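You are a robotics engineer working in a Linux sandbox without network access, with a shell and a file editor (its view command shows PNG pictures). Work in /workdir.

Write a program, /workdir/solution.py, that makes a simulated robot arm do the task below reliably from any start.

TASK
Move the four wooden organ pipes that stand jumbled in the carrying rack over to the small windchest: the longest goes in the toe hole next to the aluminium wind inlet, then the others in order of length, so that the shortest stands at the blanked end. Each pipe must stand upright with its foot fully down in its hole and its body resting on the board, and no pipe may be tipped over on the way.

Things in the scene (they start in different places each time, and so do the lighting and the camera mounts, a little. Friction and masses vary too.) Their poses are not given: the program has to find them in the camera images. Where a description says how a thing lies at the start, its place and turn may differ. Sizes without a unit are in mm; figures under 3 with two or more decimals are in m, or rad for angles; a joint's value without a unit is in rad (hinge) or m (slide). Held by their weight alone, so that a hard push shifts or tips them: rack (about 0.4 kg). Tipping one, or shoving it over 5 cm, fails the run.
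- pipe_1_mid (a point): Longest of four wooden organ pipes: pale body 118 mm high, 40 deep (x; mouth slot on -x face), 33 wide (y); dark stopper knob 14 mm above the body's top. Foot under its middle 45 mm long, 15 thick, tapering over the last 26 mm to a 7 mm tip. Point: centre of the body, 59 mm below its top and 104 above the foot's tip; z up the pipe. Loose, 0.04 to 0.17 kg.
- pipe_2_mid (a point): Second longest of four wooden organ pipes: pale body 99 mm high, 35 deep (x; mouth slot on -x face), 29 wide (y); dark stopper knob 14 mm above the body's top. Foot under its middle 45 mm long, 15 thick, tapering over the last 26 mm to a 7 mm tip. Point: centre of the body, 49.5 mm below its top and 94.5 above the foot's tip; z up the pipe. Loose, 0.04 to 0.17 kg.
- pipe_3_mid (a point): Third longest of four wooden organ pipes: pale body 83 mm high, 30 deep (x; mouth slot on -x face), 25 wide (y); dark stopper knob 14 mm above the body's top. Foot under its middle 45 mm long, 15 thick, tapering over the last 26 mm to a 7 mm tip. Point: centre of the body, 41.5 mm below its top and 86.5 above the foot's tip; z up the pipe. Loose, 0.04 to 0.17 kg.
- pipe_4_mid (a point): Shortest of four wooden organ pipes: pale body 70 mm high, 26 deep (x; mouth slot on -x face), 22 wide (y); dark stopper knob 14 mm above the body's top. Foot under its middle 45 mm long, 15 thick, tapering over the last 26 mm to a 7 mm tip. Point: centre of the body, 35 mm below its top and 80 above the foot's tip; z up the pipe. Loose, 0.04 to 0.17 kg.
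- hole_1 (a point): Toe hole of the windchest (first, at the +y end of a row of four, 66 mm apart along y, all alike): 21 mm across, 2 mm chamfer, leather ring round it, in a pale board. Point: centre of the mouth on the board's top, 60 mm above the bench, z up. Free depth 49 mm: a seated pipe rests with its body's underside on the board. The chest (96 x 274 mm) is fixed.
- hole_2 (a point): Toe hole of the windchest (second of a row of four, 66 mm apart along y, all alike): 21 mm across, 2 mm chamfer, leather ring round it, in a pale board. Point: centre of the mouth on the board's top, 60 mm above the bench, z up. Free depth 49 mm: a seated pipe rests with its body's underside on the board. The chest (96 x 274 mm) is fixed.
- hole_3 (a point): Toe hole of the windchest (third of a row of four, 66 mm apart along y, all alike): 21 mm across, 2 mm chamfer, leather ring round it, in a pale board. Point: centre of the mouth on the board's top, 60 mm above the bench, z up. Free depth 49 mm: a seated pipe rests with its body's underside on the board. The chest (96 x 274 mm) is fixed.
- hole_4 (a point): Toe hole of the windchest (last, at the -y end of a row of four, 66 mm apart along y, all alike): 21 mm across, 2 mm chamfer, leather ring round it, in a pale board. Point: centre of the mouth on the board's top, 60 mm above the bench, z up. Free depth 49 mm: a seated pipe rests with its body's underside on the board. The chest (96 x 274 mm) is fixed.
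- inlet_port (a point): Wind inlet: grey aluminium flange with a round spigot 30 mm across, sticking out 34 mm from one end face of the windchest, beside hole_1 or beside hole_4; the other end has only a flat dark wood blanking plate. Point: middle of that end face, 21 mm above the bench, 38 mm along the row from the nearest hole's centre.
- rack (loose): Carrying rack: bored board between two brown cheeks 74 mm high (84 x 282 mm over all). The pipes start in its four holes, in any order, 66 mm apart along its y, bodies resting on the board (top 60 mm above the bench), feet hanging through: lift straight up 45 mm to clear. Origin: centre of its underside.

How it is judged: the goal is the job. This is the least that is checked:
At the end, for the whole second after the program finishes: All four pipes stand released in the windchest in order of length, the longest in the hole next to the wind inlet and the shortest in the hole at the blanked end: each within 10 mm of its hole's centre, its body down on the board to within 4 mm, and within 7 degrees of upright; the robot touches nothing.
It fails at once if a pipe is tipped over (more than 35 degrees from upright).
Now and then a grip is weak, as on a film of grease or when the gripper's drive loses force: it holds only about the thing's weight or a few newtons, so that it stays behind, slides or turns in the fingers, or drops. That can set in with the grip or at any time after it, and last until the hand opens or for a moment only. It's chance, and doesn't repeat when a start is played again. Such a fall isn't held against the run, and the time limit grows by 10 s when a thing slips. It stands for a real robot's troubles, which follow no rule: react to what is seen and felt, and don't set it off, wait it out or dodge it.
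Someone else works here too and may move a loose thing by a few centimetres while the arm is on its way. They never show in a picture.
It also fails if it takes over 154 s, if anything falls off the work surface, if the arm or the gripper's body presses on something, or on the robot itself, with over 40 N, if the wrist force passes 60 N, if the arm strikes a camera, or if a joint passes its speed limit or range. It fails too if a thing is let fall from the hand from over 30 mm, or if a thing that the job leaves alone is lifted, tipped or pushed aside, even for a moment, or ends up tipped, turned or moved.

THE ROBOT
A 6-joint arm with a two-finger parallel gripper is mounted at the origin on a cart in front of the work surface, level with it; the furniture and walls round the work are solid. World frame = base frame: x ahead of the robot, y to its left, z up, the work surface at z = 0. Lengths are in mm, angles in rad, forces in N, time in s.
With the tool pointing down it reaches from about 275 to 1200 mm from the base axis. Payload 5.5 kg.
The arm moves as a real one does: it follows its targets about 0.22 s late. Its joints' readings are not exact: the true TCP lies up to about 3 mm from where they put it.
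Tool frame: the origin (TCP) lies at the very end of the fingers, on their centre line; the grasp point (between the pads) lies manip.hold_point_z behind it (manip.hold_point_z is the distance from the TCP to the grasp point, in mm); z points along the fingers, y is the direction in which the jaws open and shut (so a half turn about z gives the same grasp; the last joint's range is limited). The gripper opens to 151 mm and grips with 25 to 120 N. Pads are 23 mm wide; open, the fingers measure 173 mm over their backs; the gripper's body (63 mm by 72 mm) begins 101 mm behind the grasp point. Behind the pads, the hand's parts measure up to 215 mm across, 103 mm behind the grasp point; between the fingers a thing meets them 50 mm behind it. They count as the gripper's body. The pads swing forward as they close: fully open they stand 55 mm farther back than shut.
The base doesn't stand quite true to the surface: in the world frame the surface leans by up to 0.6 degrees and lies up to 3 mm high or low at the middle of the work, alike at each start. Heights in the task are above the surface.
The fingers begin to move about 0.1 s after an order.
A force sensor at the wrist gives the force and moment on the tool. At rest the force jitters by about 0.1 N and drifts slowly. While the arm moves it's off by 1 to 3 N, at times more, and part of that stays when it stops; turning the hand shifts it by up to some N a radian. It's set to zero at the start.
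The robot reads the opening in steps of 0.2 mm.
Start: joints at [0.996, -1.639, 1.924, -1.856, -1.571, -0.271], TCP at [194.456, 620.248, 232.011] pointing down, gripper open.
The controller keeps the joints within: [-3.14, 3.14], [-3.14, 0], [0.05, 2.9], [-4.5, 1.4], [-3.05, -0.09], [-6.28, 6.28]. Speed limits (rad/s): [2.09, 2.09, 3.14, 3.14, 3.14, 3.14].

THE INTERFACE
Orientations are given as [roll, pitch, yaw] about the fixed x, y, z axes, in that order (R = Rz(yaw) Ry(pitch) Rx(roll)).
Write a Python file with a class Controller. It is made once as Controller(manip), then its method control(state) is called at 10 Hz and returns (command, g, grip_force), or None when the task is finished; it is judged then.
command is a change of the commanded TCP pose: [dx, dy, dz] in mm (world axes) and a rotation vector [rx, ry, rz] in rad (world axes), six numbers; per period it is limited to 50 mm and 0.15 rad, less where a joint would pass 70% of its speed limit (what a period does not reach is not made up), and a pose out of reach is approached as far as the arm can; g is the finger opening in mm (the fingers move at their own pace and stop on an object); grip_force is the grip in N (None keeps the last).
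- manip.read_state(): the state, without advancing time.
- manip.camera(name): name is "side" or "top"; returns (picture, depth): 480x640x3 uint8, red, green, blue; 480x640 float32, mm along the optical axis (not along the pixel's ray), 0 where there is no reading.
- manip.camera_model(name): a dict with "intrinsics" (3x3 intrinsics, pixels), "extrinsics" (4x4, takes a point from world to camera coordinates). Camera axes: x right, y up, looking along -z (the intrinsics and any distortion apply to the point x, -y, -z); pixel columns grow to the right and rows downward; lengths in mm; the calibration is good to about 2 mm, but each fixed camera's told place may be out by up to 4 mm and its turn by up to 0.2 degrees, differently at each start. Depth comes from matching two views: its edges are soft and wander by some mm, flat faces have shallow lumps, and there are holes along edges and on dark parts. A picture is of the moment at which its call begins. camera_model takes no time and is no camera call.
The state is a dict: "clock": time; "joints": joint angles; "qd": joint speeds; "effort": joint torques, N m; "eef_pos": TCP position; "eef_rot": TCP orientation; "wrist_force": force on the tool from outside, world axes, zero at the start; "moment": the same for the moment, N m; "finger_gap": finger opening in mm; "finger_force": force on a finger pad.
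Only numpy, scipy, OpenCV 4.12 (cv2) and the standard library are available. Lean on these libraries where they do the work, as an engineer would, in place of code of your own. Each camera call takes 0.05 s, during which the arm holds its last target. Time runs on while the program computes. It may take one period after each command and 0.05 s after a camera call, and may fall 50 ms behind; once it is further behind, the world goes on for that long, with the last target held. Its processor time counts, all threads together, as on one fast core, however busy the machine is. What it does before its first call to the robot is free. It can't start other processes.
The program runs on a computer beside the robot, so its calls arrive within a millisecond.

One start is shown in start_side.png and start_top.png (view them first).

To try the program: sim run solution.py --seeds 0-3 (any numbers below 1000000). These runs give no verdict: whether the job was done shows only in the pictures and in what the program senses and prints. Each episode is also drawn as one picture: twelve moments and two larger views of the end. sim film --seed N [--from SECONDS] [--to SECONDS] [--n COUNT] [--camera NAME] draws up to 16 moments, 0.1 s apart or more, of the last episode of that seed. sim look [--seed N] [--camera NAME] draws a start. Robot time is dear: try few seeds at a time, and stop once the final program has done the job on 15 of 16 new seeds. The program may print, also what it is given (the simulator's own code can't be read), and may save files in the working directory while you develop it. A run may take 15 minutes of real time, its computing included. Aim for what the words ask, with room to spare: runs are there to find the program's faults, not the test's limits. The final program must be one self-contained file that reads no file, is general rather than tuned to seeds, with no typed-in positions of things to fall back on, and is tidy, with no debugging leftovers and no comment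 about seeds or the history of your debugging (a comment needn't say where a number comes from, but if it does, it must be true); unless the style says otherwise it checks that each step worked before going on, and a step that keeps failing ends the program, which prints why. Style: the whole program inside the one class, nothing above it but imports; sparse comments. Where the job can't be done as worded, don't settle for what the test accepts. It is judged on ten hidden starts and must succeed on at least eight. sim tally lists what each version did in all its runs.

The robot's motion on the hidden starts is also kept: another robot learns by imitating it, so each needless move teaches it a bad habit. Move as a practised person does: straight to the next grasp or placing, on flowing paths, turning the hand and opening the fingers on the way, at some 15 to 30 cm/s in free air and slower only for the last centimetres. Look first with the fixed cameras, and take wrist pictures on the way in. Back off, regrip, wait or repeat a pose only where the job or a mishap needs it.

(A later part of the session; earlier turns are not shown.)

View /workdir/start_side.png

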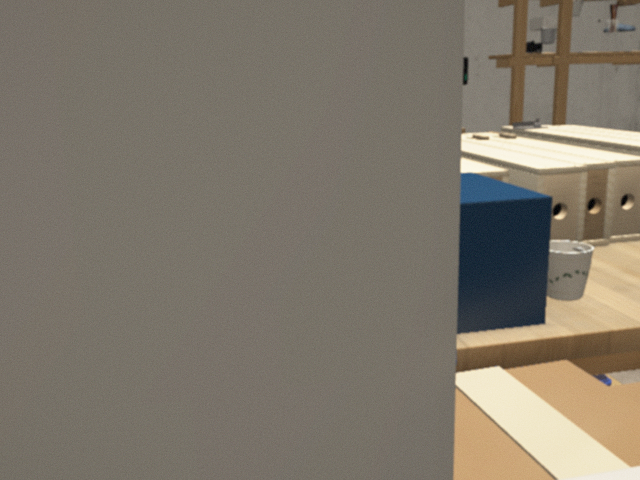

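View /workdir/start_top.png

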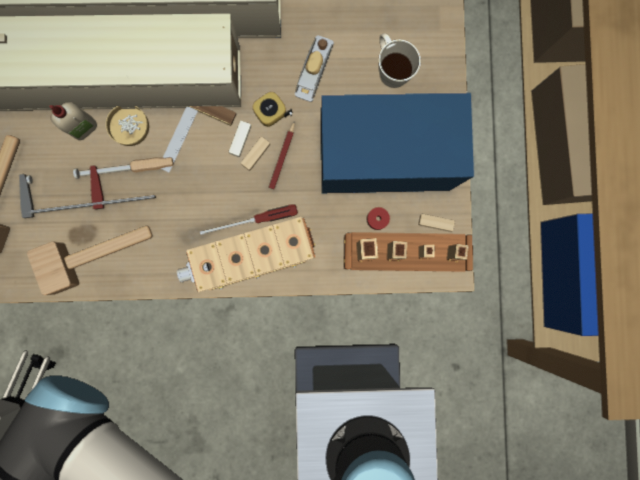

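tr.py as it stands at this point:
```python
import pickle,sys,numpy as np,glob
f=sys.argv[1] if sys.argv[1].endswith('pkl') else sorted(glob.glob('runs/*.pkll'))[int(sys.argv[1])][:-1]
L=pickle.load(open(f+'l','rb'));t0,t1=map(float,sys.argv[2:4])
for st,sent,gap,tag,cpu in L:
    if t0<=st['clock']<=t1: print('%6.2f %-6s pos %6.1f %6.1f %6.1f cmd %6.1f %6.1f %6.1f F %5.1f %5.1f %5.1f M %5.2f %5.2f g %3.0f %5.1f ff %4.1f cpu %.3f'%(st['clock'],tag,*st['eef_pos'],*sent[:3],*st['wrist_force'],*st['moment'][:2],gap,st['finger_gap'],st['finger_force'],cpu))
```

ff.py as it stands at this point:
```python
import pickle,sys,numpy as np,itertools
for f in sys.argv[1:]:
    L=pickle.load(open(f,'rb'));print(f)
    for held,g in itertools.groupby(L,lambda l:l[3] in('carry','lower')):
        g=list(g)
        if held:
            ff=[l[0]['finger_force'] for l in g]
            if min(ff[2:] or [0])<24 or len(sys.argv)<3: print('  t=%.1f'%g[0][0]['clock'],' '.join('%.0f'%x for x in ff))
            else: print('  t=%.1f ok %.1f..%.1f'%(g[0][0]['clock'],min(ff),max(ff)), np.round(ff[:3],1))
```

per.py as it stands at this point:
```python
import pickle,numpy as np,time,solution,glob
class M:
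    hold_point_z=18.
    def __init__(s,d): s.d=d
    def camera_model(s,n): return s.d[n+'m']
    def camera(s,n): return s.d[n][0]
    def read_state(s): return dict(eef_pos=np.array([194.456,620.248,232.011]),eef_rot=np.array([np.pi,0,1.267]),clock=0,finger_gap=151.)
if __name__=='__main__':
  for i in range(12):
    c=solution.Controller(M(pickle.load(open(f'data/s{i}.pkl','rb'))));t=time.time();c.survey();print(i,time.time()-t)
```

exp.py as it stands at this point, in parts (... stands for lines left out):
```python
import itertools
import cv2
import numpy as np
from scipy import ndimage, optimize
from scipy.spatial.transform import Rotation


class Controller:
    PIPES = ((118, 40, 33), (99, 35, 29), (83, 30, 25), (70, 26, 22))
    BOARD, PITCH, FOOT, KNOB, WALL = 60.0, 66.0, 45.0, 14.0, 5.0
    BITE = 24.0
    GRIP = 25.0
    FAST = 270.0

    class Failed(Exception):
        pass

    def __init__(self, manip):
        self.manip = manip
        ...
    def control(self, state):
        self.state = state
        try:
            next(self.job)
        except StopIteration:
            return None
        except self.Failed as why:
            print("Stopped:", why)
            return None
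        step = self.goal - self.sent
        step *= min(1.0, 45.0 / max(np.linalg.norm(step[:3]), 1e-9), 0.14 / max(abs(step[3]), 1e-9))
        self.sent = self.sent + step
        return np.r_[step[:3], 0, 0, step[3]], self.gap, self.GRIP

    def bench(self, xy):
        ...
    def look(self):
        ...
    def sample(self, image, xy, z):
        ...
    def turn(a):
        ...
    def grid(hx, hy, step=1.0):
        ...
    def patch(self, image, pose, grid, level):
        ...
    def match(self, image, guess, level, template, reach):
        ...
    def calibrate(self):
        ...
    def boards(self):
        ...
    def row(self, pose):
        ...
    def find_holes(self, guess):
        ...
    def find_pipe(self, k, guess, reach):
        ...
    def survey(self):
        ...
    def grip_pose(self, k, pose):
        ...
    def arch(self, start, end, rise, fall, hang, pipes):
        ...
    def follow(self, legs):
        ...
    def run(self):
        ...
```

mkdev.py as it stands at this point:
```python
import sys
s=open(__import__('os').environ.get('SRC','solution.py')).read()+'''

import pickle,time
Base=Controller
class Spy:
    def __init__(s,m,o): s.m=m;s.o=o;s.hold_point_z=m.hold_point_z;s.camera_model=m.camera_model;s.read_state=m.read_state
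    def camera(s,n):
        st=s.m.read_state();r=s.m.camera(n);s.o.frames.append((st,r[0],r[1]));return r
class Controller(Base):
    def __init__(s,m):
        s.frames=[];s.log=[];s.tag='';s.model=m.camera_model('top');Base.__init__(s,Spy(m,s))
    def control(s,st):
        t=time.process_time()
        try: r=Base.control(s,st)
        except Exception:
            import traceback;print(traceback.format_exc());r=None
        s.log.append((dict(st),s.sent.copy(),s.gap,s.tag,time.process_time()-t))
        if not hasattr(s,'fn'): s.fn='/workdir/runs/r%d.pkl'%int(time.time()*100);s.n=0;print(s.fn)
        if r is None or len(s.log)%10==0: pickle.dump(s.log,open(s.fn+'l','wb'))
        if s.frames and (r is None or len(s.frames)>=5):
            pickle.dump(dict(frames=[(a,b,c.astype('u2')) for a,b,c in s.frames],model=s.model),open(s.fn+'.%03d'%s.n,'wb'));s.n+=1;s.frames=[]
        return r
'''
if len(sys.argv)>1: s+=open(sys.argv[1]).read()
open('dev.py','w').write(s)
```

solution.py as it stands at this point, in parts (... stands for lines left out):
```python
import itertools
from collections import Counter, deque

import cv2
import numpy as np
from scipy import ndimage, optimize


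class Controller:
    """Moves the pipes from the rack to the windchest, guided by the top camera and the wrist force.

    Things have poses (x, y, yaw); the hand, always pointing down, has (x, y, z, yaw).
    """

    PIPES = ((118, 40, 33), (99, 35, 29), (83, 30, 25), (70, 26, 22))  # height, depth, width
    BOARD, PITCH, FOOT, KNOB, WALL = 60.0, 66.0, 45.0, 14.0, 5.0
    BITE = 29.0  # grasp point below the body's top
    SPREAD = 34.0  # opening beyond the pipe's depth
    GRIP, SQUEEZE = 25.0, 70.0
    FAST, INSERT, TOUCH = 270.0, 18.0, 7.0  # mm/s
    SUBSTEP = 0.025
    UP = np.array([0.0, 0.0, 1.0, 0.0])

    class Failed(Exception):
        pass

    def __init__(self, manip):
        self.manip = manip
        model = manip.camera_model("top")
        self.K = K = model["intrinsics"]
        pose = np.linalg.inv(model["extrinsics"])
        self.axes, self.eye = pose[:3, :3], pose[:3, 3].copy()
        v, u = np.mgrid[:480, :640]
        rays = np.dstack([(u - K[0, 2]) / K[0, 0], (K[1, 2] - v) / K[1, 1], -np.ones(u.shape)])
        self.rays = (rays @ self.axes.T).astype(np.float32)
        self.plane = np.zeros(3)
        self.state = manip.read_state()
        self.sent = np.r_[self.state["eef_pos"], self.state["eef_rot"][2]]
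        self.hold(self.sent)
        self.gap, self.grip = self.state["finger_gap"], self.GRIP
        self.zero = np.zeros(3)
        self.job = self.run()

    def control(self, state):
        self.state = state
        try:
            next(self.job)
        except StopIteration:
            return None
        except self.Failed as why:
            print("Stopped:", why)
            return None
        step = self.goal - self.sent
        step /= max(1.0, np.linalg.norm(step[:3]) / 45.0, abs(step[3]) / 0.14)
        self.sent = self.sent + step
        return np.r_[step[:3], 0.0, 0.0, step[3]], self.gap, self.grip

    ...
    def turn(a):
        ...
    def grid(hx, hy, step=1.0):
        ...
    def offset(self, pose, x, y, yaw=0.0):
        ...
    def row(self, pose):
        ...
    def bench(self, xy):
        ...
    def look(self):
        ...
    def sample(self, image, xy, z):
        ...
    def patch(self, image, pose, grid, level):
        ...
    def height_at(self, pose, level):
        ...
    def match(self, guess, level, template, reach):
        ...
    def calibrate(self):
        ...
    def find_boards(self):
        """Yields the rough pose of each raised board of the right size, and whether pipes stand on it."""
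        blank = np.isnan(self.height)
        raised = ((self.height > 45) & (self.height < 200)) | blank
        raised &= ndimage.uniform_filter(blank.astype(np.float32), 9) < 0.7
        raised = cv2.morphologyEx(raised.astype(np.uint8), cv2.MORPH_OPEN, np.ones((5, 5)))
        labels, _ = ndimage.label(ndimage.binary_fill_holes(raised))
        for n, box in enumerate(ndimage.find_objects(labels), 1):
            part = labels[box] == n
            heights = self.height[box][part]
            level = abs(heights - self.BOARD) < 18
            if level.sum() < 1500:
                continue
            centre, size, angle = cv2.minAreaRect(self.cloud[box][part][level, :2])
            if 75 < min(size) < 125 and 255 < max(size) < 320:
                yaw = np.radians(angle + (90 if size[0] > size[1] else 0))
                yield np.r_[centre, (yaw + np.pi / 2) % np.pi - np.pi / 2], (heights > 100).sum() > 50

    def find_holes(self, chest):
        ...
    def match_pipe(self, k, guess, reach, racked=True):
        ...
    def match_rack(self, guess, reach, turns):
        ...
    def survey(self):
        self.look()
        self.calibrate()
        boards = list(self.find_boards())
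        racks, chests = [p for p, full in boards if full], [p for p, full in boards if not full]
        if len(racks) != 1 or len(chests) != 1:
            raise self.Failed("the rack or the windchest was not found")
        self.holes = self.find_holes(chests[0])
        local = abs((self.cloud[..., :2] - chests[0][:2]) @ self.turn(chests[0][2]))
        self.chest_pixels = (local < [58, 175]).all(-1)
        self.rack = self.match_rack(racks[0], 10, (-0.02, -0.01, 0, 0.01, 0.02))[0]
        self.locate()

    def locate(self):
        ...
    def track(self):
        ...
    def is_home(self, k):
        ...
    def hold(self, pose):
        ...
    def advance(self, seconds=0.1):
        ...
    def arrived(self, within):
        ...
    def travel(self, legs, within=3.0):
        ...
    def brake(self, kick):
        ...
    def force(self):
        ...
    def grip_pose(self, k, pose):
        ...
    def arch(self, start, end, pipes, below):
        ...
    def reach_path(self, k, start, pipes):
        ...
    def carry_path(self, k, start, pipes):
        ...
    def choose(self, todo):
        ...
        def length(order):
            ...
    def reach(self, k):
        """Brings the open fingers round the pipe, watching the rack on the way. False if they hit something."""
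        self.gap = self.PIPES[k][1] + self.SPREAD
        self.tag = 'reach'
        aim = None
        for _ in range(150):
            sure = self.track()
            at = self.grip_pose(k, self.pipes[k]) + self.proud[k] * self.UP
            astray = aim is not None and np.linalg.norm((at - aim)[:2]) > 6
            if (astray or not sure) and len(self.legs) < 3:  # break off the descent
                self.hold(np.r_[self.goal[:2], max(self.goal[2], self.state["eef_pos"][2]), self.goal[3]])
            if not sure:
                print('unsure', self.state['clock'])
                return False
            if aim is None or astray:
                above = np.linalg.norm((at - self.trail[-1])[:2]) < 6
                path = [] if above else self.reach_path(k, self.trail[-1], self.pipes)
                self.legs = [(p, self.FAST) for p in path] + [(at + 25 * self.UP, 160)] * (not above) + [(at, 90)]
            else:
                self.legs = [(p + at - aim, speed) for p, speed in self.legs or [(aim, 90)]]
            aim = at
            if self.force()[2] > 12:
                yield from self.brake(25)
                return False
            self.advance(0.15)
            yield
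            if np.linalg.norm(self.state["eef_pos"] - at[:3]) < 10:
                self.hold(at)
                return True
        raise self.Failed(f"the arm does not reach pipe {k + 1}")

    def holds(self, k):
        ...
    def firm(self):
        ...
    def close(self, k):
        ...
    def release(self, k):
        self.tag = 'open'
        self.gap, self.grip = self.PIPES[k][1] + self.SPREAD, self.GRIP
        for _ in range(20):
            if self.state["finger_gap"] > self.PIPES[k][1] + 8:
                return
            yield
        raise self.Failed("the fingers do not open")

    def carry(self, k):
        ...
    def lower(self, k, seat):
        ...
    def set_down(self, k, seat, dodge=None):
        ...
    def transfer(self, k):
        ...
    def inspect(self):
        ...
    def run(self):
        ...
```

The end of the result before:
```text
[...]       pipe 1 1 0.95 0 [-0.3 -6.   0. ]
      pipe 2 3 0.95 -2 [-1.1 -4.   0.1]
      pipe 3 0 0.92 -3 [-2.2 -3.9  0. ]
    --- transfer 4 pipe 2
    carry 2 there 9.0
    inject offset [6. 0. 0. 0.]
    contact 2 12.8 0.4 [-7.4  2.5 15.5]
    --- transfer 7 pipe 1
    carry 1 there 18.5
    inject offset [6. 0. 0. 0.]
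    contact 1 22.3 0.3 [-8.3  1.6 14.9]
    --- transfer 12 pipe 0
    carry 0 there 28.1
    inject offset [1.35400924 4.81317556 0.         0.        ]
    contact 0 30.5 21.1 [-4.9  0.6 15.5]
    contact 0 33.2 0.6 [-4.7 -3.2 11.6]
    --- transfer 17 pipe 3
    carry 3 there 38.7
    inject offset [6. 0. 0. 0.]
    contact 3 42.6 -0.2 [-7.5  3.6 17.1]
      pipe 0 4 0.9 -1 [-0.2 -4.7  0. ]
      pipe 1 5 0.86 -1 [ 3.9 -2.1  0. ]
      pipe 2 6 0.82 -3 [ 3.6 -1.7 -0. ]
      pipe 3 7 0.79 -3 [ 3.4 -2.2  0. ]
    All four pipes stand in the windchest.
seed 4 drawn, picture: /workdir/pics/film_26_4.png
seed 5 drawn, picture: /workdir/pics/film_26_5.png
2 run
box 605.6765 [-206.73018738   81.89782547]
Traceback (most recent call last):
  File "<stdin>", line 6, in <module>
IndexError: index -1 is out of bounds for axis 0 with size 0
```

```bash
cd /workdir; python3 tr.py runs/r179922140677.pkl 3.8 5.8
cat > inj2.py <<'E'
Dev=Controller
class Controller(Dev):
    tn=0
    def transfer(s,k):
        s.tn+=1; print('--- transfer',s.tn,'pipe',k); return Dev.transfer(s,k)
    def close(s,k):
        if s.tn in (2,5):
            print('inject high grip'); g=s.goal.copy()
            yield from s.travel([(g+(22 if s.tn==2 else 12)*s.UP,90)],1)
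        return (yield from Dev.close(s,k))
    def holds(s,k):
        if s.tn==3 and s.tag=='carry':
            if s.legs and s.state['eef_pos'][2]<s.grip_pose(k,s.pipes[k])[2]+45:
                s.gap=s.PIPES[k][1]+3; s.grip=25.; s.fake=True; return True
            return False
        return Dev.holds(s,k)
    def firm(s): return (s.tn==3 and s.tag=='carry') or Dev.firm(s)
    def set_down(s,k,seat,dodge=None):
        d=np.zeros(4)
        if s.tn==1: d[1]=13
        if s.tn==4: d[1]=-10
        print('inject offset',d)
        s.legs=[(p+d,v) for p,v in s.legs]
        if d.any(): s.legs=[(s.trail[-1]+d,200)]+s.legs
        return Dev.set_down(s,k,seat+d,dodge)
E
rm runs/*; python3 mkdev.py inj2.py; sim run dev.py --seeds 9,10
```

```text
  3.83 close  pos  433.6  -11.5  100.2 cmd  433.7  -11.6   96.3 F   0.2  -0.0  -0.2 M  0.01 -0.03 g  22  63.9 ff  0.0 cpu 0.000
  3.93 close  pos  433.6  -11.5   98.0 cmd  433.7  -11.6   96.3 F   0.3   0.1  -0.3 M  0.02 -0.02 g  22  49.7 ff  0.0 cpu 0.000
  4.03 close  pos  433.7  -11.5   97.0 cmd  433.7  -11.6   96.3 F   1.7   0.4   0.0 M  0.11 -0.35 g  22  33.8 ff  0.0 cpu 0.000
  4.13 carry  pos  434.0  -11.7   96.9 cmd  433.7  -11.6   98.4 F  -1.8   0.7   8.7 M  0.37  0.94 g  22  29.4 ff 25.6 cpu 0.000
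  4.23 carry  pos  434.1  -11.7   96.9 cmd  433.7  -11.6  104.0 F  -1.2   0.5   6.8 M  0.28  0.69 g  22  29.4 ff 25.4 cpu 0.000
  4.33 lower  pos  433.7  -11.5   97.3 cmd  435.3  -11.6   97.3 F   0.2   0.1  -1.4 M  0.02 -0.01 g  22  29.8 ff 13.2 cpu 0.000
  4.43 lower  pos  433.7  -11.5   99.5 cmd  437.0  -11.6   97.0 F   0.1  -0.2   0.4 M  0.02  0.08 g  22  30.0 ff  2.6 cpu 0.000
  4.53 lower  pos  434.5  -11.6   99.5 cmd  438.8  -11.6   96.5 F  -0.1   0.1   0.2 M  0.03  0.13 g  22  30.0 ff  2.3 cpu 0.000
  4.63 lower  pos  435.5  -11.6   98.3 cmd  439.7  -11.6   95.9 F   0.1   0.1   0.3 M  0.02  0.11 g  22  30.0 ff  2.3 cpu 0.000
  4.73 lower  pos  436.9  -11.6   97.4 cmd  439.7  -11.6   95.2 F   0.2  -0.0   0.3 M  0.03  0.10 g  22  30.0 ff  2.3 cpu 0.001
  4.83 lower  pos  438.1  -11.5   96.6 cmd  439.7  -11.6   94.5 F  -1.0   0.2   0.5 M  0.06  0.61 g  22  30.3 ff  2.4 cpu 0.000
  4.93 lower  pos  438.8  -11.5   95.9 cmd  439.7  -11.6   93.8 F  -1.4   0.2   0.4 M  0.07  0.66 g  22  30.7 ff  2.4 cpu 0.000
  5.03 lower  pos  439.2  -11.5   95.2 cmd  439.7  -11.6   93.1 F  -1.6   0.3   0.2 M  0.07  0.71 g  22  30.9 ff  2.4 cpu 0.000
  5.13 lower  pos  439.4  -11.5   94.5 cmd  439.7  -11.6   92.4 F  -1.6   0.4   0.3 M  0.07  0.72 g  22  30.9 ff  2.4 cpu 0.000
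  5.23 lower  pos  439.4  -11.5   93.7 cmd  439.7  -11.6   91.7 F  -1.4   0.0   0.1 M  0.07  0.74 g  22  30.9 ff  2.4 cpu 0.000
  5.33 lower  pos  439.5  -11.5   93.0 cmd  439.7  -11.6   91.0 F  -1.5   0.0   0.4 M  0.07  0.74 g  22  31.1 ff  2.4 cpu 0.000
  5.43 lower  pos  439.5  -11.5   92.3 cmd  439.7  -11.6   90.6 F  -1.8   0.4   0.3 M  0.09  0.76 g  22  31.1 ff  2.4 cpu 0.000
  5.53 open   pos  439.5  -11.5   91.7 cmd  439.7  -11.6   90.6 F  -1.6   0.1   0.2 M  0.07  0.76 g  64  31.1 ff  2.4 cpu 0.000
  5.63 open   pos  439.5  -11.5   91.1 cmd  439.7  -11.6   90.6 F  -1.4   0.3   0.3 M  0.08  0.69 g  64  31.1 ff  2.1 cpu 0.000
  5.73 reach  pos  439.7  -11.5   90.9 cmd  437.7  -11.6   92.5 F   0.2  -0.0   0.2 M  0.02 -0.01 g  64  45.3 ff  0.0 cpu 0.018
seed 9: ran (58.33 s, 0.08 s of it while the program computed)
  peaks (forces smoothed over 0.04 s; joint_speed as a share of its limit): {'wrist_N': 27.78, 'joint_speed': 0.39}
  printed:
      pipe 0 1 0.95 1 [ 0.4 -1.3 -0.1]
      pipe 1 2 0.96 4 [-0.8 -0.2  0.1]
      pipe 2 0 0.95 -1 [-1.3 -2.8  0.1]
      pipe 3 3 0.9 -2 [-1.2 -1.8  0. ]
    --- transfer 1 pipe 3
    /workdir/runs/r179922150041.pkl
    carry 3 there 5.6
    inject offset [ 0. 13.  0.  0.]
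    contact 3 6.7 45.8 [-4.9  0.6 20.7]
    contact 3 8.2 45.9 [-3.5  0.6 15.7]
    contact 3 9.9 45.9 [-2.4 -0.1 13.6]
    contact 3 11.9 45.9 [-3.8  0.4 15.5]
    contact 3 14.1 45.8 [-2.5 -0.1 12.8]
    contact 3 15.9 46.0 [-3.6  0.4 15.6]
    contact 3 20.3 0.9 [-1.6 -1.4  6.5]
    --- transfer 2 pipe 2
    inject high grip
    carry 2 there 26.2
    inject offset [0. 0. 0. 0.]
    contact 2 28.5 22.2 [-4.7 -0.2 17. ]
      pipe 0 1 0.95 3 [ 0.4 -1.3 -0.1]
      pipe 1 2 0.96 5 [-0.8 -0.2  0.1]
      pipe 2 6 0.89 3 [-1.  -1.4  0. ]
      pipe 3 7 0.82 -2 [1.8 0.7 0.1]
    --- transfer 3 pipe 0
    carry 0 lost 33.5
      pipe 0 1 0.95 3 [ 1.1 -1.1 -0.1]
      pipe 1 2 0.96 3 [-0.8 -0.2  0.1]
      pipe 2 6 0.89 0 [-1.  -1.4  0. ]
      pipe 3 7 0.82 -1 [1.8 0.7 0.1]
    --- transfer 4 pipe 0
    carry 0 there 39.3
    inject offset [  0. -10.   0.   0.]
    contact 0 41.8 20.1 [ 0.1  3.7 13.9]
    contact 0 44.5 0.0 [0.2 3.5 8.7]
    --- transfer 5 pipe 1
    inject high grip
    carry 1 there 52.2
    inject offset [0. 0. 0. 0.]
    contact 1 55.1 11.5 [-2.9 -0.5 11.6]
      pipe 0 4 0.94 3 [-1.8 -0.5  0. ]
      pipe 1 5 0.93 -1 [-1.4 -1.9  0. ]
      pipe 2 6 0.89 -3 [-1.  -1.4  0. ]
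      pipe 3 7 0.82 -3 [1.8 0.7 0.1]
    All four pipes stand in the windchest.
seed 10: ran (60.56 s, 0.11 s of it while the program computed)
  peaks (forces smoothed over 0.04 s; joint_speed as a share of its limit): {'wrist_N': 39.19, 'joint_speed': 0.36}
  printed:
      pipe 0 3 0.97 -1 [ 0.4 -3.7 -0.1]
      pipe 1 0 0.96 1 [-0.1 -3.   0. ]
      pipe 2 1 0.95 -2 [-1.2 -2.9 -0. ]
      pipe 3 2 0.94 -7 [ 0.4 -2.6  0.1]
    --- transfer 1 pipe 2
    /workdir/runs/r179922150051.pkl
    carry 2 weak 4.8
    inject offset [ 0. 13.  0.  0.]
    contact 2 6.1 -4.8 None
    --- transfer 2 pipe 2
    inject high grip
    carry 2 there 11.7
    inject offset [0. 0. 0. 0.]
    contact 2 14.1 21.1 [-6.9 -1.6 25.1]
      pipe 0 3 0.97 -2 [ 0.4 -3.7 -0.1]
      pipe 1 0 0.96 -2 [-0.1 -3.   0. ]
      pipe 2 6 0.86 -1 [-0.4 -0.1 -0. ]
      pipe 3 2 0.94 -2 [ 0.4 -2.6  0.1]
    --- transfer 3 pipe 1
    carry 1 lost 19.8
      pipe 0 3 0.97 -1 [ 0.4 -3.7 -0.1]
      pipe 1 0 0.96 -1 [-1.2 -3.3  0. ]
      pipe 2 6 0.86 -3 [-0.4 -0.1 -0. ]
      pipe 3 2 0.94 -3 [ 0.4 -2.6  0.1]
    --- transfer 4 pipe 1
    carry 1 there 25.3
    inject offset [  0. -10.   0.   0.]
    contact 1 26.4 45.0 [-1.3 -0.4 11.3]
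    contact 1 27.9 44.9 [-4.5 -1.  15.1]
    contact 1 29.7 44.8 [-3.6 -1.  13.3]
    contact 1 31.7 44.9 [-4.6 -1.  16.5]
    contact 1 33.9 44.8 [-2.6 -0.8 12.7]
    contact 1 38.5 0.0 [-2.3  1.2 10.6]
    --- transfer 5 pipe 0
    inject high grip
    carry 0 there 43.7
    inject offset [0. 0. 0. 0.]
    contact 0 46.7 10.9 [-4.7  0.1 26.5]
      pipe 0 4 0.93 3 [-0.6  2.2  0. ]
      pipe 1 5 0.89 0 [-0.2 -2.2 -0. ]
      pipe 2 6 0.86 0 [-0.3 -0.1 -0. ]
      pipe 3 2 0.94 -5 [ 0.4 -2.6  0.1]
    --- transfer 6 pipe 3
    carry 3 there 53.5
    inject offset [0. 0. 0. 0.]
    contact 3 57.4 -0.6 [-2.  -1.   7.7]
      pipe 0 4 0.93 3 [-0.6  2.2  0. ]
      pipe 1 5 0.89 -1 [-0.2 -2.2 -0. ]
      pipe 2 6 0.86 0 [-0.4 -0.1 -0. ]
      pipe 3 7 0.81 -2 [ 0.  -0.2 -0. ]
    All four pipes stand in the windchest.
seed 9 drawn, picture: /workdir/pics/film_28_9.png
seed 10 drawn, picture: /workdir/pics/film_28_10.png
2 run
```

```bash
cd /workdir; python3 tr.py runs/r179922150051.pkl 4.3 6.2;  python3 tr.py runs/r179922150051.pkl 45.9 47.6; python3 ff.py runs/*l | cut -c1-200
```

```text
  4.31 close  pos  473.1 -129.9   99.0 cmd  473.1 -129.9   95.0 F  -0.4   0.2  -0.2 M -0.00 -0.02 g  22  63.9 ff  0.0 cpu 0.000
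  4.41 close  pos  473.1 -129.9   96.8 cmd  473.1 -129.9   95.0 F  -0.1  -0.2  -0.2 M  0.02 -0.02 g  22  49.7 ff  0.0 cpu 0.000
  4.51 close  pos  473.1 -129.9   95.8 cmd  473.1 -129.9   95.0 F   1.4  -0.5   0.3 M -0.04 -0.37 g  22  33.8 ff  0.1 cpu 0.000
  4.61 carry  pos  473.4 -130.1   95.7 cmd  473.1 -129.9   97.2 F  -2.4   1.1   9.0 M  0.60  1.11 g  22  29.4 ff 25.7 cpu 0.000
  4.71 carry  pos  473.4 -130.2   95.7 cmd  473.1 -129.9  102.7 F  -2.7   1.5   8.2 M  0.72  1.20 g  22  29.4 ff 25.6 cpu 0.000
  4.81 lower  pos  473.1 -129.9   96.1 cmd  473.1 -127.0   96.1 F  -0.2  -0.1  -1.0 M  0.03  0.00 g  22  29.8 ff 13.1 cpu 0.000
  4.91 lower  pos  473.1 -129.8   98.3 cmd  473.1 -123.3   95.9 F  -0.3  -0.2   0.4 M -0.02  0.07 g  22  30.0 ff  1.5 cpu 0.000
  5.01 lower  pos  473.3 -128.8   98.4 cmd  473.1 -119.6   95.5 F  -0.3  -0.7   0.2 M -0.06  0.00 g  22  30.0 ff  1.4 cpu 0.000
  5.11 lower  pos  473.2 -126.5   97.2 cmd  473.1 -116.9   94.9 F   0.0  -0.7  -0.4 M -0.05 -0.08 g  22  30.0 ff  1.4 cpu 0.000
  5.21 lower  pos  473.1 -123.4   96.3 cmd  473.1 -116.9   94.2 F  -0.5  -0.1  -0.1 M -0.02 -0.00 g  22  30.0 ff  1.3 cpu 0.000
  5.31 lower  pos  473.1 -120.5   95.6 cmd  473.1 -116.9   93.5 F  -0.1  -0.2   0.1 M  0.03  0.07 g  22  30.0 ff  1.2 cpu 0.000
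  5.41 lower  pos  473.1 -118.6   95.0 cmd  473.1 -116.9   92.8 F  -0.1   0.1  -0.2 M  0.02  0.08 g  22  30.0 ff  1.2 cpu 0.000
  5.51 lower  pos  473.1 -117.6   94.3 cmd  473.1 -116.9   92.1 F  -0.1   0.1   0.1 M  0.01  0.08 g  22  30.0 ff  1.2 cpu 0.000
  5.61 lower  pos  473.1 -117.2   93.6 cmd  473.1 -116.9   91.4 F  -0.4  -0.0   0.3 M  0.01  0.10 g  22  30.0 ff  1.2 cpu 0.000
  5.71 lower  pos  473.1 -117.1   92.9 cmd  473.1 -116.9   90.7 F  -0.2  -0.2   0.3 M  0.02  0.08 g  22  30.0 ff  1.4 cpu 0.000
  5.81 lower  pos  473.1 -117.0   92.2 cmd  473.1 -116.9   90.0 F  -0.5  -0.2   0.1 M  0.03  0.12 g  22  30.0 ff  1.4 cpu 0.000
  5.91 lower  pos  473.1 -117.0   91.5 cmd  473.1 -116.9   89.5 F  -0.4   0.2   0.0 M  0.02  0.12 g  22  30.0 ff  1.4 cpu 0.000
  6.01 lower  pos  473.1 -116.9   90.8 cmd  473.1 -116.9   89.1 F  -0.4   0.1   0.1 M  0.03  0.10 g  22  30.0 ff  1.4 cpu 0.000
  6.11 open   pos  473.1 -116.9   90.2 cmd  473.1 -116.9   89.1 F  -0.4  -0.3  -0.0 M  0.02  0.09 g  64  30.0 ff  1.4 cpu 0.000
 45.96 lower  pos  503.5  164.9  155.5 cmd  503.5  165.0  149.8 F   0.2  -0.5  -0.6 M -0.20 -0.21 g  32  39.2 ff 25.4 cpu 0.000
 46.06 lower  pos  503.5  164.9  153.7 cmd  503.5  165.0  148.0 F   0.3  -0.9  -0.9 M -0.20 -0.20 g  32  39.2 ff 25.4 cpu 0.000
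 46.16 lower  pos  503.5  164.9  151.9 cmd  503.5  165.0  146.2 F   0.2  -0.7  -1.1 M -0.18 -0.19 g  32  39.2 ff 25.4 cpu 0.000
 46.26 lower  pos  503.5  164.9  150.1 cmd  503.5  165.0  144.4 F   0.2  -0.8  -0.8 M -0.20 -0.20 g  32  39.2 ff 25.4 cpu 0.000
 46.36 lower  pos  503.5  164.9  148.3 cmd  503.5  165.0  142.6 F   0.3  -0.7  -0.9 M -0.19 -0.19 g  32  39.2 ff 25.4 cpu 0.000
 46.46 lower  pos  503.5  164.9  146.5 cmd  503.5  165.0  140.8 F   0.3  -0.6  -1.0 M -0.18 -0.19 g  32  39.2 ff 25.4 cpu 0.000
 46.56 lower  pos  503.4  164.9  144.7 cmd  503.5  165.0  139.1 F  -0.8  -0.5   3.7 M -0.20 -0.16 g  32  39.4 ff 26.3 cpu 0.000
 46.66 lower  pos  504.4  164.9  144.1 cmd  504.4  164.9  150.1 F  -4.7  -0.1  26.2 M -0.10  2.69 g  32  39.4 ff 29.1 cpu 0.000
 46.76 open   pos  505.2  164.9  143.9 cmd  504.4  164.9  144.1 F -10.8  -0.2  36.1 M -0.15  5.01 g  74  39.4 ff 30.1 cpu 0.000
 46.86 open   pos  504.3  164.9  144.5 cmd  504.4  164.9  144.1 F   0.8  -1.0  -1.6 M -0.34 -0.51 g  74  39.4 ff 26.1 cpu 0.000
 46.96 inspect pos  504.3  164.9  145.1 cmd  504.4  164.9  148.9 F   0.1  -0.3   0.2 M  0.02 -0.01 g  74  53.6 ff  0.0 cpu 0.000
 47.06 inspect pos  504.3  164.9  144.8 cmd  504.4  164.9  161.4 F  -0.1  -0.3  -0.2 M  0.02  0.00 g  74  69.5 ff  0.0 cpu 0.000
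 47.16 inspect pos  504.2  164.9  146.4 cmd  504.4  164.9  181.6 F   0.1   0.1  -1.1 M  0.02 -0.00 g  74  73.9 ff  0.0 cpu 0.000
 47.26 inspect pos  504.2  164.9  152.6 cmd  499.3  164.9  203.1 F  -0.2   0.5  -0.9 M  0.02 -0.01 g  74  73.9 ff  0.0 cpu 0.000
 47.36 inspect pos  504.2  164.9  164.7 cmd  486.5  164.9  217.3 F   0.6   0.2  -0.6 M  0.02 -0.08 g  74  73.9 ff  0.0 cpu 0.000
 47.46 inspect pos  502.4  164.9  181.5 cmd  466.0  164.9  223.8 F   0.1  -0.0   0.3 M  0.02 -0.17 g  74  73.9 ff  0.0 cpu 0.000
 47.56 inspect pos  496.2  164.8  198.2 cmd  439.4  164.9  224.2 F   2.2  -0.1   0.6 M  0.01 -0.22 g  74  73.9 ff  0.0 cpu 0.000
runs/r179922150041.pkll
  t=2.9 ok 24.8..28.1 [25.6 25.3 24.8]
  t=24.2 ok 25.7..28.1 [26.  25.8 25.7]
  t=32.8 27 27 0 0 0 0 0
  t=36.6 ok 25.9..28.1 [26.7 26.7 25.9]
  t=49.4 ok 25.4..26.8 [25.7 25.5 25.4]
runs/r179922150051.pkll
  t=4.6 26 26 13 2 1 1 1 1 1 1 1 1 1 1 1
  t=9.1 ok 25.2..28.2 [25.5 25.3 25.2]
  t=19.1 26 26 0 0 0 0 0
  t=22.6 ok 25.1..28.2 [26.  25.7 25.1]
  t=42.2 ok 25.3..29.1 [25.4 25.3 25.5]
  t=50.8 ok 24.8..25.9 [25.4 25.2 24.8]
```

```bash
cd /workdir; python3 - <<'E'
import re
s=open('solution.py').read()
s=re.sub(r"\n *self\.tag = '\w+'","",s)
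s=re.sub(r"\n *print\('.*","",s)
s=s.replace("    GRIP, SQUEEZE = 25.0, 70.0\n","    GRIP = 25.0\n").replace("self.gap, self.grip\n","self.gap, self.GRIP\n").replace('self.gap, self.grip = self.state["finger_gap"], self.GRIP','self.gap = self.state["finger_gap"]')
s=s.replace("self.gap, self.grip = self.PIPES[k][1] + self.SPREAD, self.GRIP","self.gap = self.PIPES[k][1] + self.SPREAD")
a=s.index("        blank = np.isnan");b=s.index("        labels, _ =")
s=s[:a]+'''        raised = ((self.height > 48) & (self.height < 200)).astype(np.uint8)
        raised = cv2.morphologyEx(raised, cv2.MORPH_CLOSE, np.ones((3, 3)))
        raised = cv2.morphologyEx(raised, cv2.MORPH_OPEN, np.ones((5, 5)))
'''+s[b:]
a=s.index("    def arch(");
s=s[:a]+'''    def seat_pose(self, k):
        # The inlet's tube reaches in under the first hole, so that foot keeps to the far side.
        return self.grip_pose(k, self.holes[k] + np.r_[self.from_inlet * (2.5 if k == 0 else 0), 0])

    def arch(self, start, end, pipes, margin):
        """Corners of the taut path from start to end that stays a margin above the pipes on the way."""
        span = max(np.linalg.norm(end[:2] - start[:2]), 1e-6)
        along = (end[:2] - start[:2]) / span
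        points = []
        for k, pipe in pipes.items():
            s = (pipe[:2] - start[:2]) @ along
            if np.linalg.norm(start[:2] + along * np.clip(s, 0, span) - pipe[:2]) < 55:
                z = self.bench(pipe) + self.BOARD + self.PIPES[k][0] + self.KNOB + margin
                points += [(np.clip((s + d) / span, 0, 1), z) for d in (-50, 50)]
        points = np.array([(0, start[2]), (1, end[2]), (0, -1e3), (1, -1e3)] + points)
        ring = list(spatial.ConvexHull(points).vertices)
        ring = np.roll(ring, -ring.index(2))[:1:-1]  # clockwise, without the two corners that close it below
        corners = [tuple(points[n]) for n in ring] + [(1, end[2])]
        return [(start + (end - start) * s) * (1 - self.UP) + z * self.UP for s, z in corners]

    def reach_path(self, k, start, pipes):
        at = self.grip_pose(k, pipes[k])
        if np.linalg.norm((at - start)[:2]) < 6:
            return []
        return self.arch(start, at + 90 * self.UP, pipes, 30)

    def carry_path(self, k, start, pipes):
        hang = self.PIPES[k][0] + self.FOOT - self.BITE - self.manip.hold_point_z
        others = {j: pipe for j, pipe in pipes.items() if j != k}
        return self.arch(start + 110 * self.UP, self.seat_pose(k) + 110 * self.UP, others, hang + 40)

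    def choose(self, todo):
        """The first pipe of the order with the shortest travel that always finds its hole free."""
        def length(order):
            pipes, path = dict(self.pipes), [self.goal]
            for k in order:
                if any(np.linalg.norm(pipes[j][:2] - self.holes[k][:2]) < 30 for j in pipes if j != k):
                    return np.inf
                at = self.grip_pose(k, pipes[k])
                path += self.reach_path(k, path[-1], pipes) + [at] + self.carry_path(k, at, pipes)
                path.append(self.seat_pose(k))
                pipes[k] = self.holes[k]
            return np.linalg.norm(np.diff(path, axis=0)[:, :3], axis=1).sum()

        return min(itertools.permutations(todo), key=length)[0]

    # The job

    def holds(self, k):
        return abs(self.state["finger_gap"] - self.PIPES[k][1]) < 4

    def firm(self):
        return self.state["finger_force"] > 0.93 * self.GRIP

    def reach(self, k):
        """Brings the open fingers round the pipe, watching the rack on the way. False if the pipe's place is lost."""
        self.gap = self.PIPES[k][1] + self.SPREAD
        aim = None
        for _ in range(100):
            sure = self.track()
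            at = self.grip_pose(k, self.pipes[k]) + self.proud[k] * self.UP
            astray = aim is not None and np.linalg.norm((at - aim)[:2]) > 6
            if (astray or not sure) and len(self.legs) < 3:  # break off the descent
                self.hold(np.r_[self.goal[:2], max(self.goal[2], self.state["eef_pos"][2]), self.goal[3]])
            if not sure:
                return False
            if self.force()[2] > 12:
                yield from self.brake(25)
                return False
            if aim is None or astray:
                self.legs = [(p, self.FAST) for p in self.reach_path(k, self.trail[-1], self.pipes)]
                if self.legs:
                    self.legs.append((at + 25 * self.UP, 160))
                self.legs.append((at, 90))
            else:
                self.legs = [(p + at - aim, speed) for p, speed in self.legs or [(aim, 90)]]
            aim = at
            self.advance(0.15)  # a period and a picture
            yield
            if np.linalg.norm(self.state["eef_pos"] - at[:3]) < 10:
                self.hold(at)
                return True
        raise self.Failed(f"the arm does not reach pipe {k + 1}")

    def close(self, k):
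        self.gap = self.PIPES[k][1] - 8  # never so far as to catch the knob
        for n in range(12):
            yield
            if n == 1:  # the arm is still and the fingers do not touch yet
                self.zero = self.state["wrist_force"].copy()
            if self.holds(k) and self.firm():
                return True
        return False

    def release(self, k):
        self.gap = self.PIPES[k][1] + self.SPREAD
        for _ in range(20):
            if self.state["finger_gap"] > self.PIPES[k][1] + 8:
                return
            yield
        raise self.Failed("the fingers do not open")

    def carry(self, k):
        """Lifts the pipe and brings it over its hole.

        Returns "there", "slid" (there, but the grip let up for a while), "weak" (still over the start) or "lost".
        """
        start = self.goal.copy()
        top, *rest = self.carry_path(k, start - self.proud[k] * self.UP, self.pipes)
        self.legs = [(start + 30 * self.UP, 120), (top, 200)] + [(p, self.FAST) for p in rest]
        self.legs.append((self.seat_pose(k) + 90 * self.UP, 140))
        weakened = False
        while self.legs:
            if not self.holds(k):
                return "lost"
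            weakened |= not self.firm()
            if weakened and np.linalg.norm((self.goal - start)[:2]) < 12:
                return "weak"
            self.advance()
            yield
        return "slid" if weakened and self.firm() else "there"

    def lower(self, k, seat, feel_from):
        """Feeds the pipe down, yielding sideways, until it meets something. Returns the force, or None."""
        stages = ((feel_from, 140), (3, self.INSERT), (-6, self.TOUCH))
        self.legs = [(seat + z * self.UP, speed) for z, speed in stages if seat[2] + z < self.trail[-1][2]]
        for _ in range(150):
            if self.arrived(1.5) or not self.holds(k):
                return None
            force = self.force()
            side = np.linalg.norm(force[:2])
            slow = self.state["eef_pos"][2] < seat[2] + 3
            if force[2] > (1.2 if slow else 4) + min(0.5 * side, 4):
                return force
            if side > 2.5:
                give = np.r_[force[:2] / side * min(0.06 * (side - 2), 0.8), 0, 0]
                self.legs = [(p + give, speed) for p, speed in self.legs]
                self.trail = deque((p + give for p in self.trail), maxlen=self.trail.maxlen)
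            self.advance()
            yield
        raise self.Failed(f"pipe {k + 1} does not come down")

    def set_down(self, k, seat, feel_from=52, by_inlet=False):
        """Seats the pipe, feeling for the hole if the foot misses it, and lets go. True if it felt right."""
        # A pipe can only turn about the jaws' axis, so the search runs along the hand's x first.
        search = [self.turn(seat[3]) @ d + seat[:2] for d in ((9, 0), (-9, 0), (18, 0), (-18, 0), (0, 8), (0, -8))]
        nudges = 3
        while (force := (yield from self.lower(k, seat, feel_from))) is not None:
            short = self.state["eef_pos"][2] - seat[2]
            side = np.linalg.norm(force[:2])
            xy = self.goal[:2]
            yield from self.brake(6 if short > 4 else 0)
            if short < 5:
                yield from self.release(k)
                return True
            if side > 0.5 * force[2] and nudges:  # on the chamfer
                xy, nudges = xy + 2.5 * force[:2] / side, nudges - 1
            elif short > self.FOOT - 4:  # on the board
                if not search:
                    raise self.Failed(f"the foot of pipe {k + 1} does not find its hole")
                xy = search.pop(0)
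            elif by_inlet and short > 15:  # on the inlet's tube
                xy, by_inlet = xy + 3.5 * self.from_inlet, False
            else:  # seated early, having slid in the fingers
                break
            lifted, seat = self.goal + 4 * self.UP, np.r_[xy, seat[2:]]
            feel_from = lifted[2] - seat[2] + 1
            yield from self.travel([(lifted, 40), (np.r_[xy, lifted[2:]], 40)], 1.5)
        self.hold(self.goal)
        yield from self.release(k)
        return False

    def transfer(self, k):
        """One try at moving a pipe to its hole. Returns whether it is known where the pipe now stands."""
        if not (yield from self.reach(k)):
            return False
        start = self.goal.copy()
        if not (yield from self.close(k)):
            between = self.holds(k)
            yield from self.release(k)
            return between
        outcome = yield from self.carry(k)
        if outcome == "lost":
            self.gap = self.PIPES[k][1] + self.SPREAD
            return False
        if outcome == "weak":  # put it back, to be gripped anew
            self.hold(np.r_[start[:2], self.state["eef_pos"][2], start[3]])
            felt = yield from self.set_down(k, start)
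            return felt or self.goal[2] < start[2]
        self.racked.discard(k)
        self.pipes[k], self.proud[k] = self.holes[k], 0.0
        return (yield from self.set_down(k, self.seat_pose(k), 90 if outcome == "slid" else 52, by_inlet=k == 0))

    def inspect(self):
        """Draws the hand back out of the camera's way and finds where each pipe stands."""
        here = self.trail[-1]
        front = min(hole[0] for hole in self.holes + self.row(self.rack))
        clear = max(here[2], self.bench(here) + self.BOARD + self.PIPES[0][0] + self.KNOB + 30)
        above = np.r_[here[:2], clear, here[3]]
        back = np.r_[max(front - 110, 310), above[1:]]
        yield from self.travel([(above, self.FAST), (back, self.FAST)], 15)
        if not self.track():
            raise self.Failed("the rack cannot be found again")
        self.locate()

    def run(self):
        self.survey()
        tries = Counter()
        while todo := [k for k in range(4) if not self.is_home(k)]:
            k = self.choose(todo)
            tries[k] += 1
            if tries[k] > 5:
                raise self.Failed(f"pipe {k + 1} could not be seated in five tries")
            known = yield from self.transfer(k)
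            if not known or all(self.is_home(j) for j in range(4)):
                yield from self.inspect()
        yield from self.travel([], 1.0)
        print("All four pipes stand in the windchest.")
'''
s=s.replace("ndimage, optimize\n","ndimage, optimize, spatial\n").replace("        self.holes = self.find_holes(chests[0])\n","        self.holes = self.find_holes(chests[0])\n        self.from_inlet = (self.holes[1] - self.holes[0])[:2] / self.PITCH\n")
s=s.replace('''        ring = list(spatial.ConvexHull(points).vertices)
        ring = np.roll(ring, -ring.index(2))[:1:-1]  # clockwise, without the two corners that close it below
        corners = [tuple(points[n]) for n in ring] + [(1, end[2])]
''','''        corners = sorted(tuple(points[n]) for n in spatial.ConvexHull(points).vertices if points[n, 1] > 0)
        corners.append((1, end[2]))
''').replace("(0, -1e3), (1, -1e3)","(0, 0), (1, 0)")
open('solution.py','w').write(s)
s=open('mkdev.py').read()
s=s.replace("    def control(s,st):",'''    def reach(s,k): s.tag='reach';r=yield from Base.reach(s,k);r or print('REACH false',k,s.state['clock']);return r
    def close(s,k): s.tag='close';r=yield from Base.close(s,k);r or print('CLOSE false',k,s.state['clock']);return r
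    def carry(s,k): s.tag='carry';r=yield from Base.carry(s,k);r=='there' or print('CARRY',k,r,s.state['clock']);return r
    def release(s,k): s.tag='open';yield from Base.release(s,k)
    def lower(s,k,seat,f):
        s.tag='lower';r=yield from Base.lower(s,k,seat,f);print('contact',k,'%.1f s %.1f mm'%(s.state['clock'],s.state['eef_pos'][2]-seat[2]),None if r is None else r.round(1),'' if s.firm() else 'WEAK');return r
    def inspect(s):
        s.tag='inspect';yield from Base.inspect(s)
        print('inspect',[(k,np.round(s.pipes[k][:2]-s.holes[k][:2],1).tolist(),round(float(s.match_pipe(k,s.pipes[k],3,False)[2])),round(s.match_pipe(k,s.pipes[k],3,False)[0],2)) for k in range(4) if k not in s.racked])
    def track(s):
        a=s.rack;r=Base.track(s)
        if a is not s.rack: print('MOVED',s.state['clock'],(s.rack-a).round(2),s.state['eef_pos'].round())
        return r
    def control(s,st):''')
open('mkdev.py','w').write(s)
E
cat > surv.py <<'E'
Dev=Controller
class Controller(Dev):
    def run(s):
        s.survey();t=time.process_time();k=s.choose(range(4))
        print('S',s.rack.round(2),s.holes[0].round(2),[round(s.match_pipe(k,s.pipes[k],3)[0],2) for k in range(4)],[round(float(s.match_pipe(k,s.pipes[k],3)[2])) for k in range(4)],k,round(time.process_time()-t,3))
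        return
        yield
E
python3 per.py | tail -2; rm runs/*; python3 mkdev.py surv.py; sim run dev.py --seeds 100-131 | grep -E "^ +(S |Stop|Trace)|Error"
```

```text
10 0.07290053367614746
11 0.07027626037597656
    S [ 4.6482e+02  2.2916e+02 -2.9000e-01] [ 4.3627e+02 -1.9334e+02 -2.4000e-01] [0.95, 0.93, 0.9, 0.91] [-1, -1, -3, -3] 2 0.032
    S [4.5090e+02 2.5631e+02 1.7000e-01] [ 4.6521e+02 -2.0276e+02 -8.0000e-02] [0.97, 0.97, 0.97, 0.95] [0, 1, -1, -4] 3 0.032
    S [ 4.6443e+02 -1.0277e+02 -1.3000e-01] [4.7163e+02 1.9086e+02 4.0000e-02] [0.98, 0.97, 0.97, 0.95] [-1, 0, -1, -2] 3 0.032
    S [ 5.2106e+02  2.5971e+02 -1.8000e-01] [ 4.4077e+02 -8.7200e+00  1.0000e-01] [0.96, 0.94, 0.94, 0.89] [-2, 2, -1, 0] 3 0.028
    S [ 4.6923e+02 -8.2100e+01 -8.0000e-02] [ 5.0260e+02  3.6844e+02 -5.0000e-02] [0.94, 0.95, 0.95, 0.92] [4, 3, -1, -4] 2 0.032
    S [ 4.4572e+02 -3.2140e+01 -1.0000e-01] [4.5206e+02 2.1168e+02 2.0000e-02] [0.96, 0.97, 0.94, 0.94] [0, -1, 1, -3] 1 0.041
    S [ 4.6678e+02  2.3910e+02 -2.8000e-01] [ 4.5420e+02 -2.1025e+02 -1.9000e-01] [0.98, 0.98, 0.97, 0.98] [-1, 0, -5, -1] 0 0.03
    S [463.51 -20.91   0.  ] [4.4843e+02 4.0782e+02 2.9000e-01] [0.98, 0.95, 0.92, 0.94] [-1, -1, -2, -5] 0 0.036
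    S [ 4.5815e+02 -5.8750e+01 -1.8000e-01] [4.957e+02 3.645e+02 2.400e-01] [0.96, 0.96, 0.95, 0.96] [0, 0, 1, -3] 0 0.036
    S [4.5899e+02 2.9980e+02 1.4000e-01] [458.95  55.28   0.  ] [0.93, 0.93, 0.93, 0.88] [0, -2, -1, -5] 3 0.032
    S [ 5.2328e+02  2.7367e+02 -3.8000e-01] [4.3671e+02 4.8960e+01 1.2000e-01] [0.94, 0.94, 0.93, 0.94] [0, -2, -3, -1] 3 0.035
    S [ 4.9824e+02  2.7643e+02 -2.3000e-01] [ 4.6518e+02  1.9110e+01 -1.6000e-01] [0.99, 0.99, 0.98, 0.99] [2, 3, -3, -3] 2 0.035
    S [ 4.4767e+02 -3.4700e+01 -2.0000e-02] [ 4.5974e+02  3.8628e+02 -1.4000e-01] [0.98, 0.98, 0.98, 0.96] [-2, 1, -3, -3] 1 0.031
    S [ 4.4721e+02 -8.8400e+01 -1.0000e-02] [ 4.4979e+02  1.8953e+02 -2.0000e-01] [0.95, 0.92, 0.9, 0.88] [1, 0, 3, -4] 1 0.034
    S [ 5.2812e+02  2.8192e+02 -1.1000e-01] [ 4.6805e+02 -2.0955e+02  1.0000e-02] [0.92, 0.91, 0.91, 0.88] [0, 0, -1, -3] 2 0.032
    S [ 4.2404e+02  2.4668e+02 -3.0000e-02] [ 4.5931e+02 -1.9634e+02 -5.0000e-02] [0.94, 0.95, 0.94, 0.95] [-1, -3, -1, 0] 0 0.032
    S [ 4.3239e+02 -6.0730e+01  5.0000e-02] [4.8878e+02 1.9320e+02 3.0000e-02] [0.95, 0.97, 0.88, 0.92] [0, 2, 0, -4] 1 0.036
    S [ 4.371e+02 -3.435e+01 -2.000e-02] [ 4.4839e+02  3.7727e+02 -6.0000e-02] [0.95, 0.98, 0.93, 0.92] [-1, -2, -3, -5] 0 0.032
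    S [ 5.0627e+02  2.9148e+02 -6.0000e-02] [ 4.9333e+02 -1.1636e+02  2.5000e-01] [0.96, 0.95, 0.96, 0.9] [2, 0, -4, -4] 3 0.028
    S [ 4.3288e+02 -8.1100e+01 -1.0000e-02] [ 4.7535e+02  1.7111e+02 -2.9000e-01] [0.95, 0.95, 0.94, 0.9] [0, -2, -1, -4] 2 0.036
    S [ 4.7005e+02 -1.1340e+02  7.0000e-02] [ 4.3313e+02  1.9604e+02 -8.0000e-02] [0.94, 0.94, 0.92, 0.89] [1, -1, -3, -4] 2 0.03
    S [ 4.4775e+02 -1.0196e+02 -1.6000e-01] [ 4.4964e+02  2.0069e+02 -7.0000e-02] [0.96, 0.97, 0.95, 0.96] [-3, 0, -3, -1] 3 0.032
    S [ 4.4171e+02 -3.2920e+01  5.0000e-02] [ 5.2610e+02  2.1083e+02 -2.6000e-01] [0.96, 0.96, 0.94, 0.95] [0, 3, 0, -2] 2 0.036
    S [ 4.6976e+02  2.9269e+02 -1.9000e-01] [ 4.5210e+02 -2.0814e+02 -1.3000e-01] [0.95, 0.95, 0.93, 0.88] [-1, -1, -2, -4] 3 0.036
    S [4.5140e+02 2.4744e+02 8.0000e-02] [ 4.7226e+02 -1.9113e+02  5.0000e-02] [0.97, 0.95, 0.91, 0.94] [-2, 0, 0, 0] 1 0.035
    S [ 4.7253e+02 -9.6300e+01 -1.6000e-01] [4.8011e+02 1.9281e+02 2.2000e-01] [0.95, 0.94, 0.93, 0.89] [1, 0, -3, -3] 2 0.032
    S [ 4.2793e+02 -3.7920e+01  5.0000e-02] [4.8630e+02 3.4941e+02 2.7000e-01] [0.98, 0.98, 0.97, 0.96] [1, 0, -1, -3] 0 0.036
    S [ 4.4333e+02 -8.4360e+01  5.0000e-02] [5.3271e+02 1.6075e+02 1.9000e-01] [0.95, 0.96, 0.94, 0.96] [-1, -3, -2, -3] 3 0.034
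    S [4.7586e+02 3.0166e+02 1.9000e-01] [ 4.8392e+02 -1.9619e+02  2.1000e-01] [0.96, 0.96, 0.93, 0.95] [1, -1, 1, -6] 2 0.032
    S [5.1582e+02 2.8665e+02 1.8000e-01] [ 4.4706e+02 -2.0563e+02 -8.0000e-02] [0.95, 0.95, 0.94, 0.96] [-2, 2, -4, -5] 0 0.032
    S [4.8790e+02 2.9375e+02 1.5000e-01] [ 4.5691e+02 -2.1180e+02  1.0000e-02] [0.97, 0.95, 0.94, 0.92] [-2, 3, 1, -3] 0 0.034
    S [ 4.4945e+02 -7.8570e+01 -8.0000e-02] [4.4269e+02 2.2831e+02 5.0000e-02] [0.96, 0.94, 0.95, 0.93] [2, 1, -2, -4] 1 0.036
```

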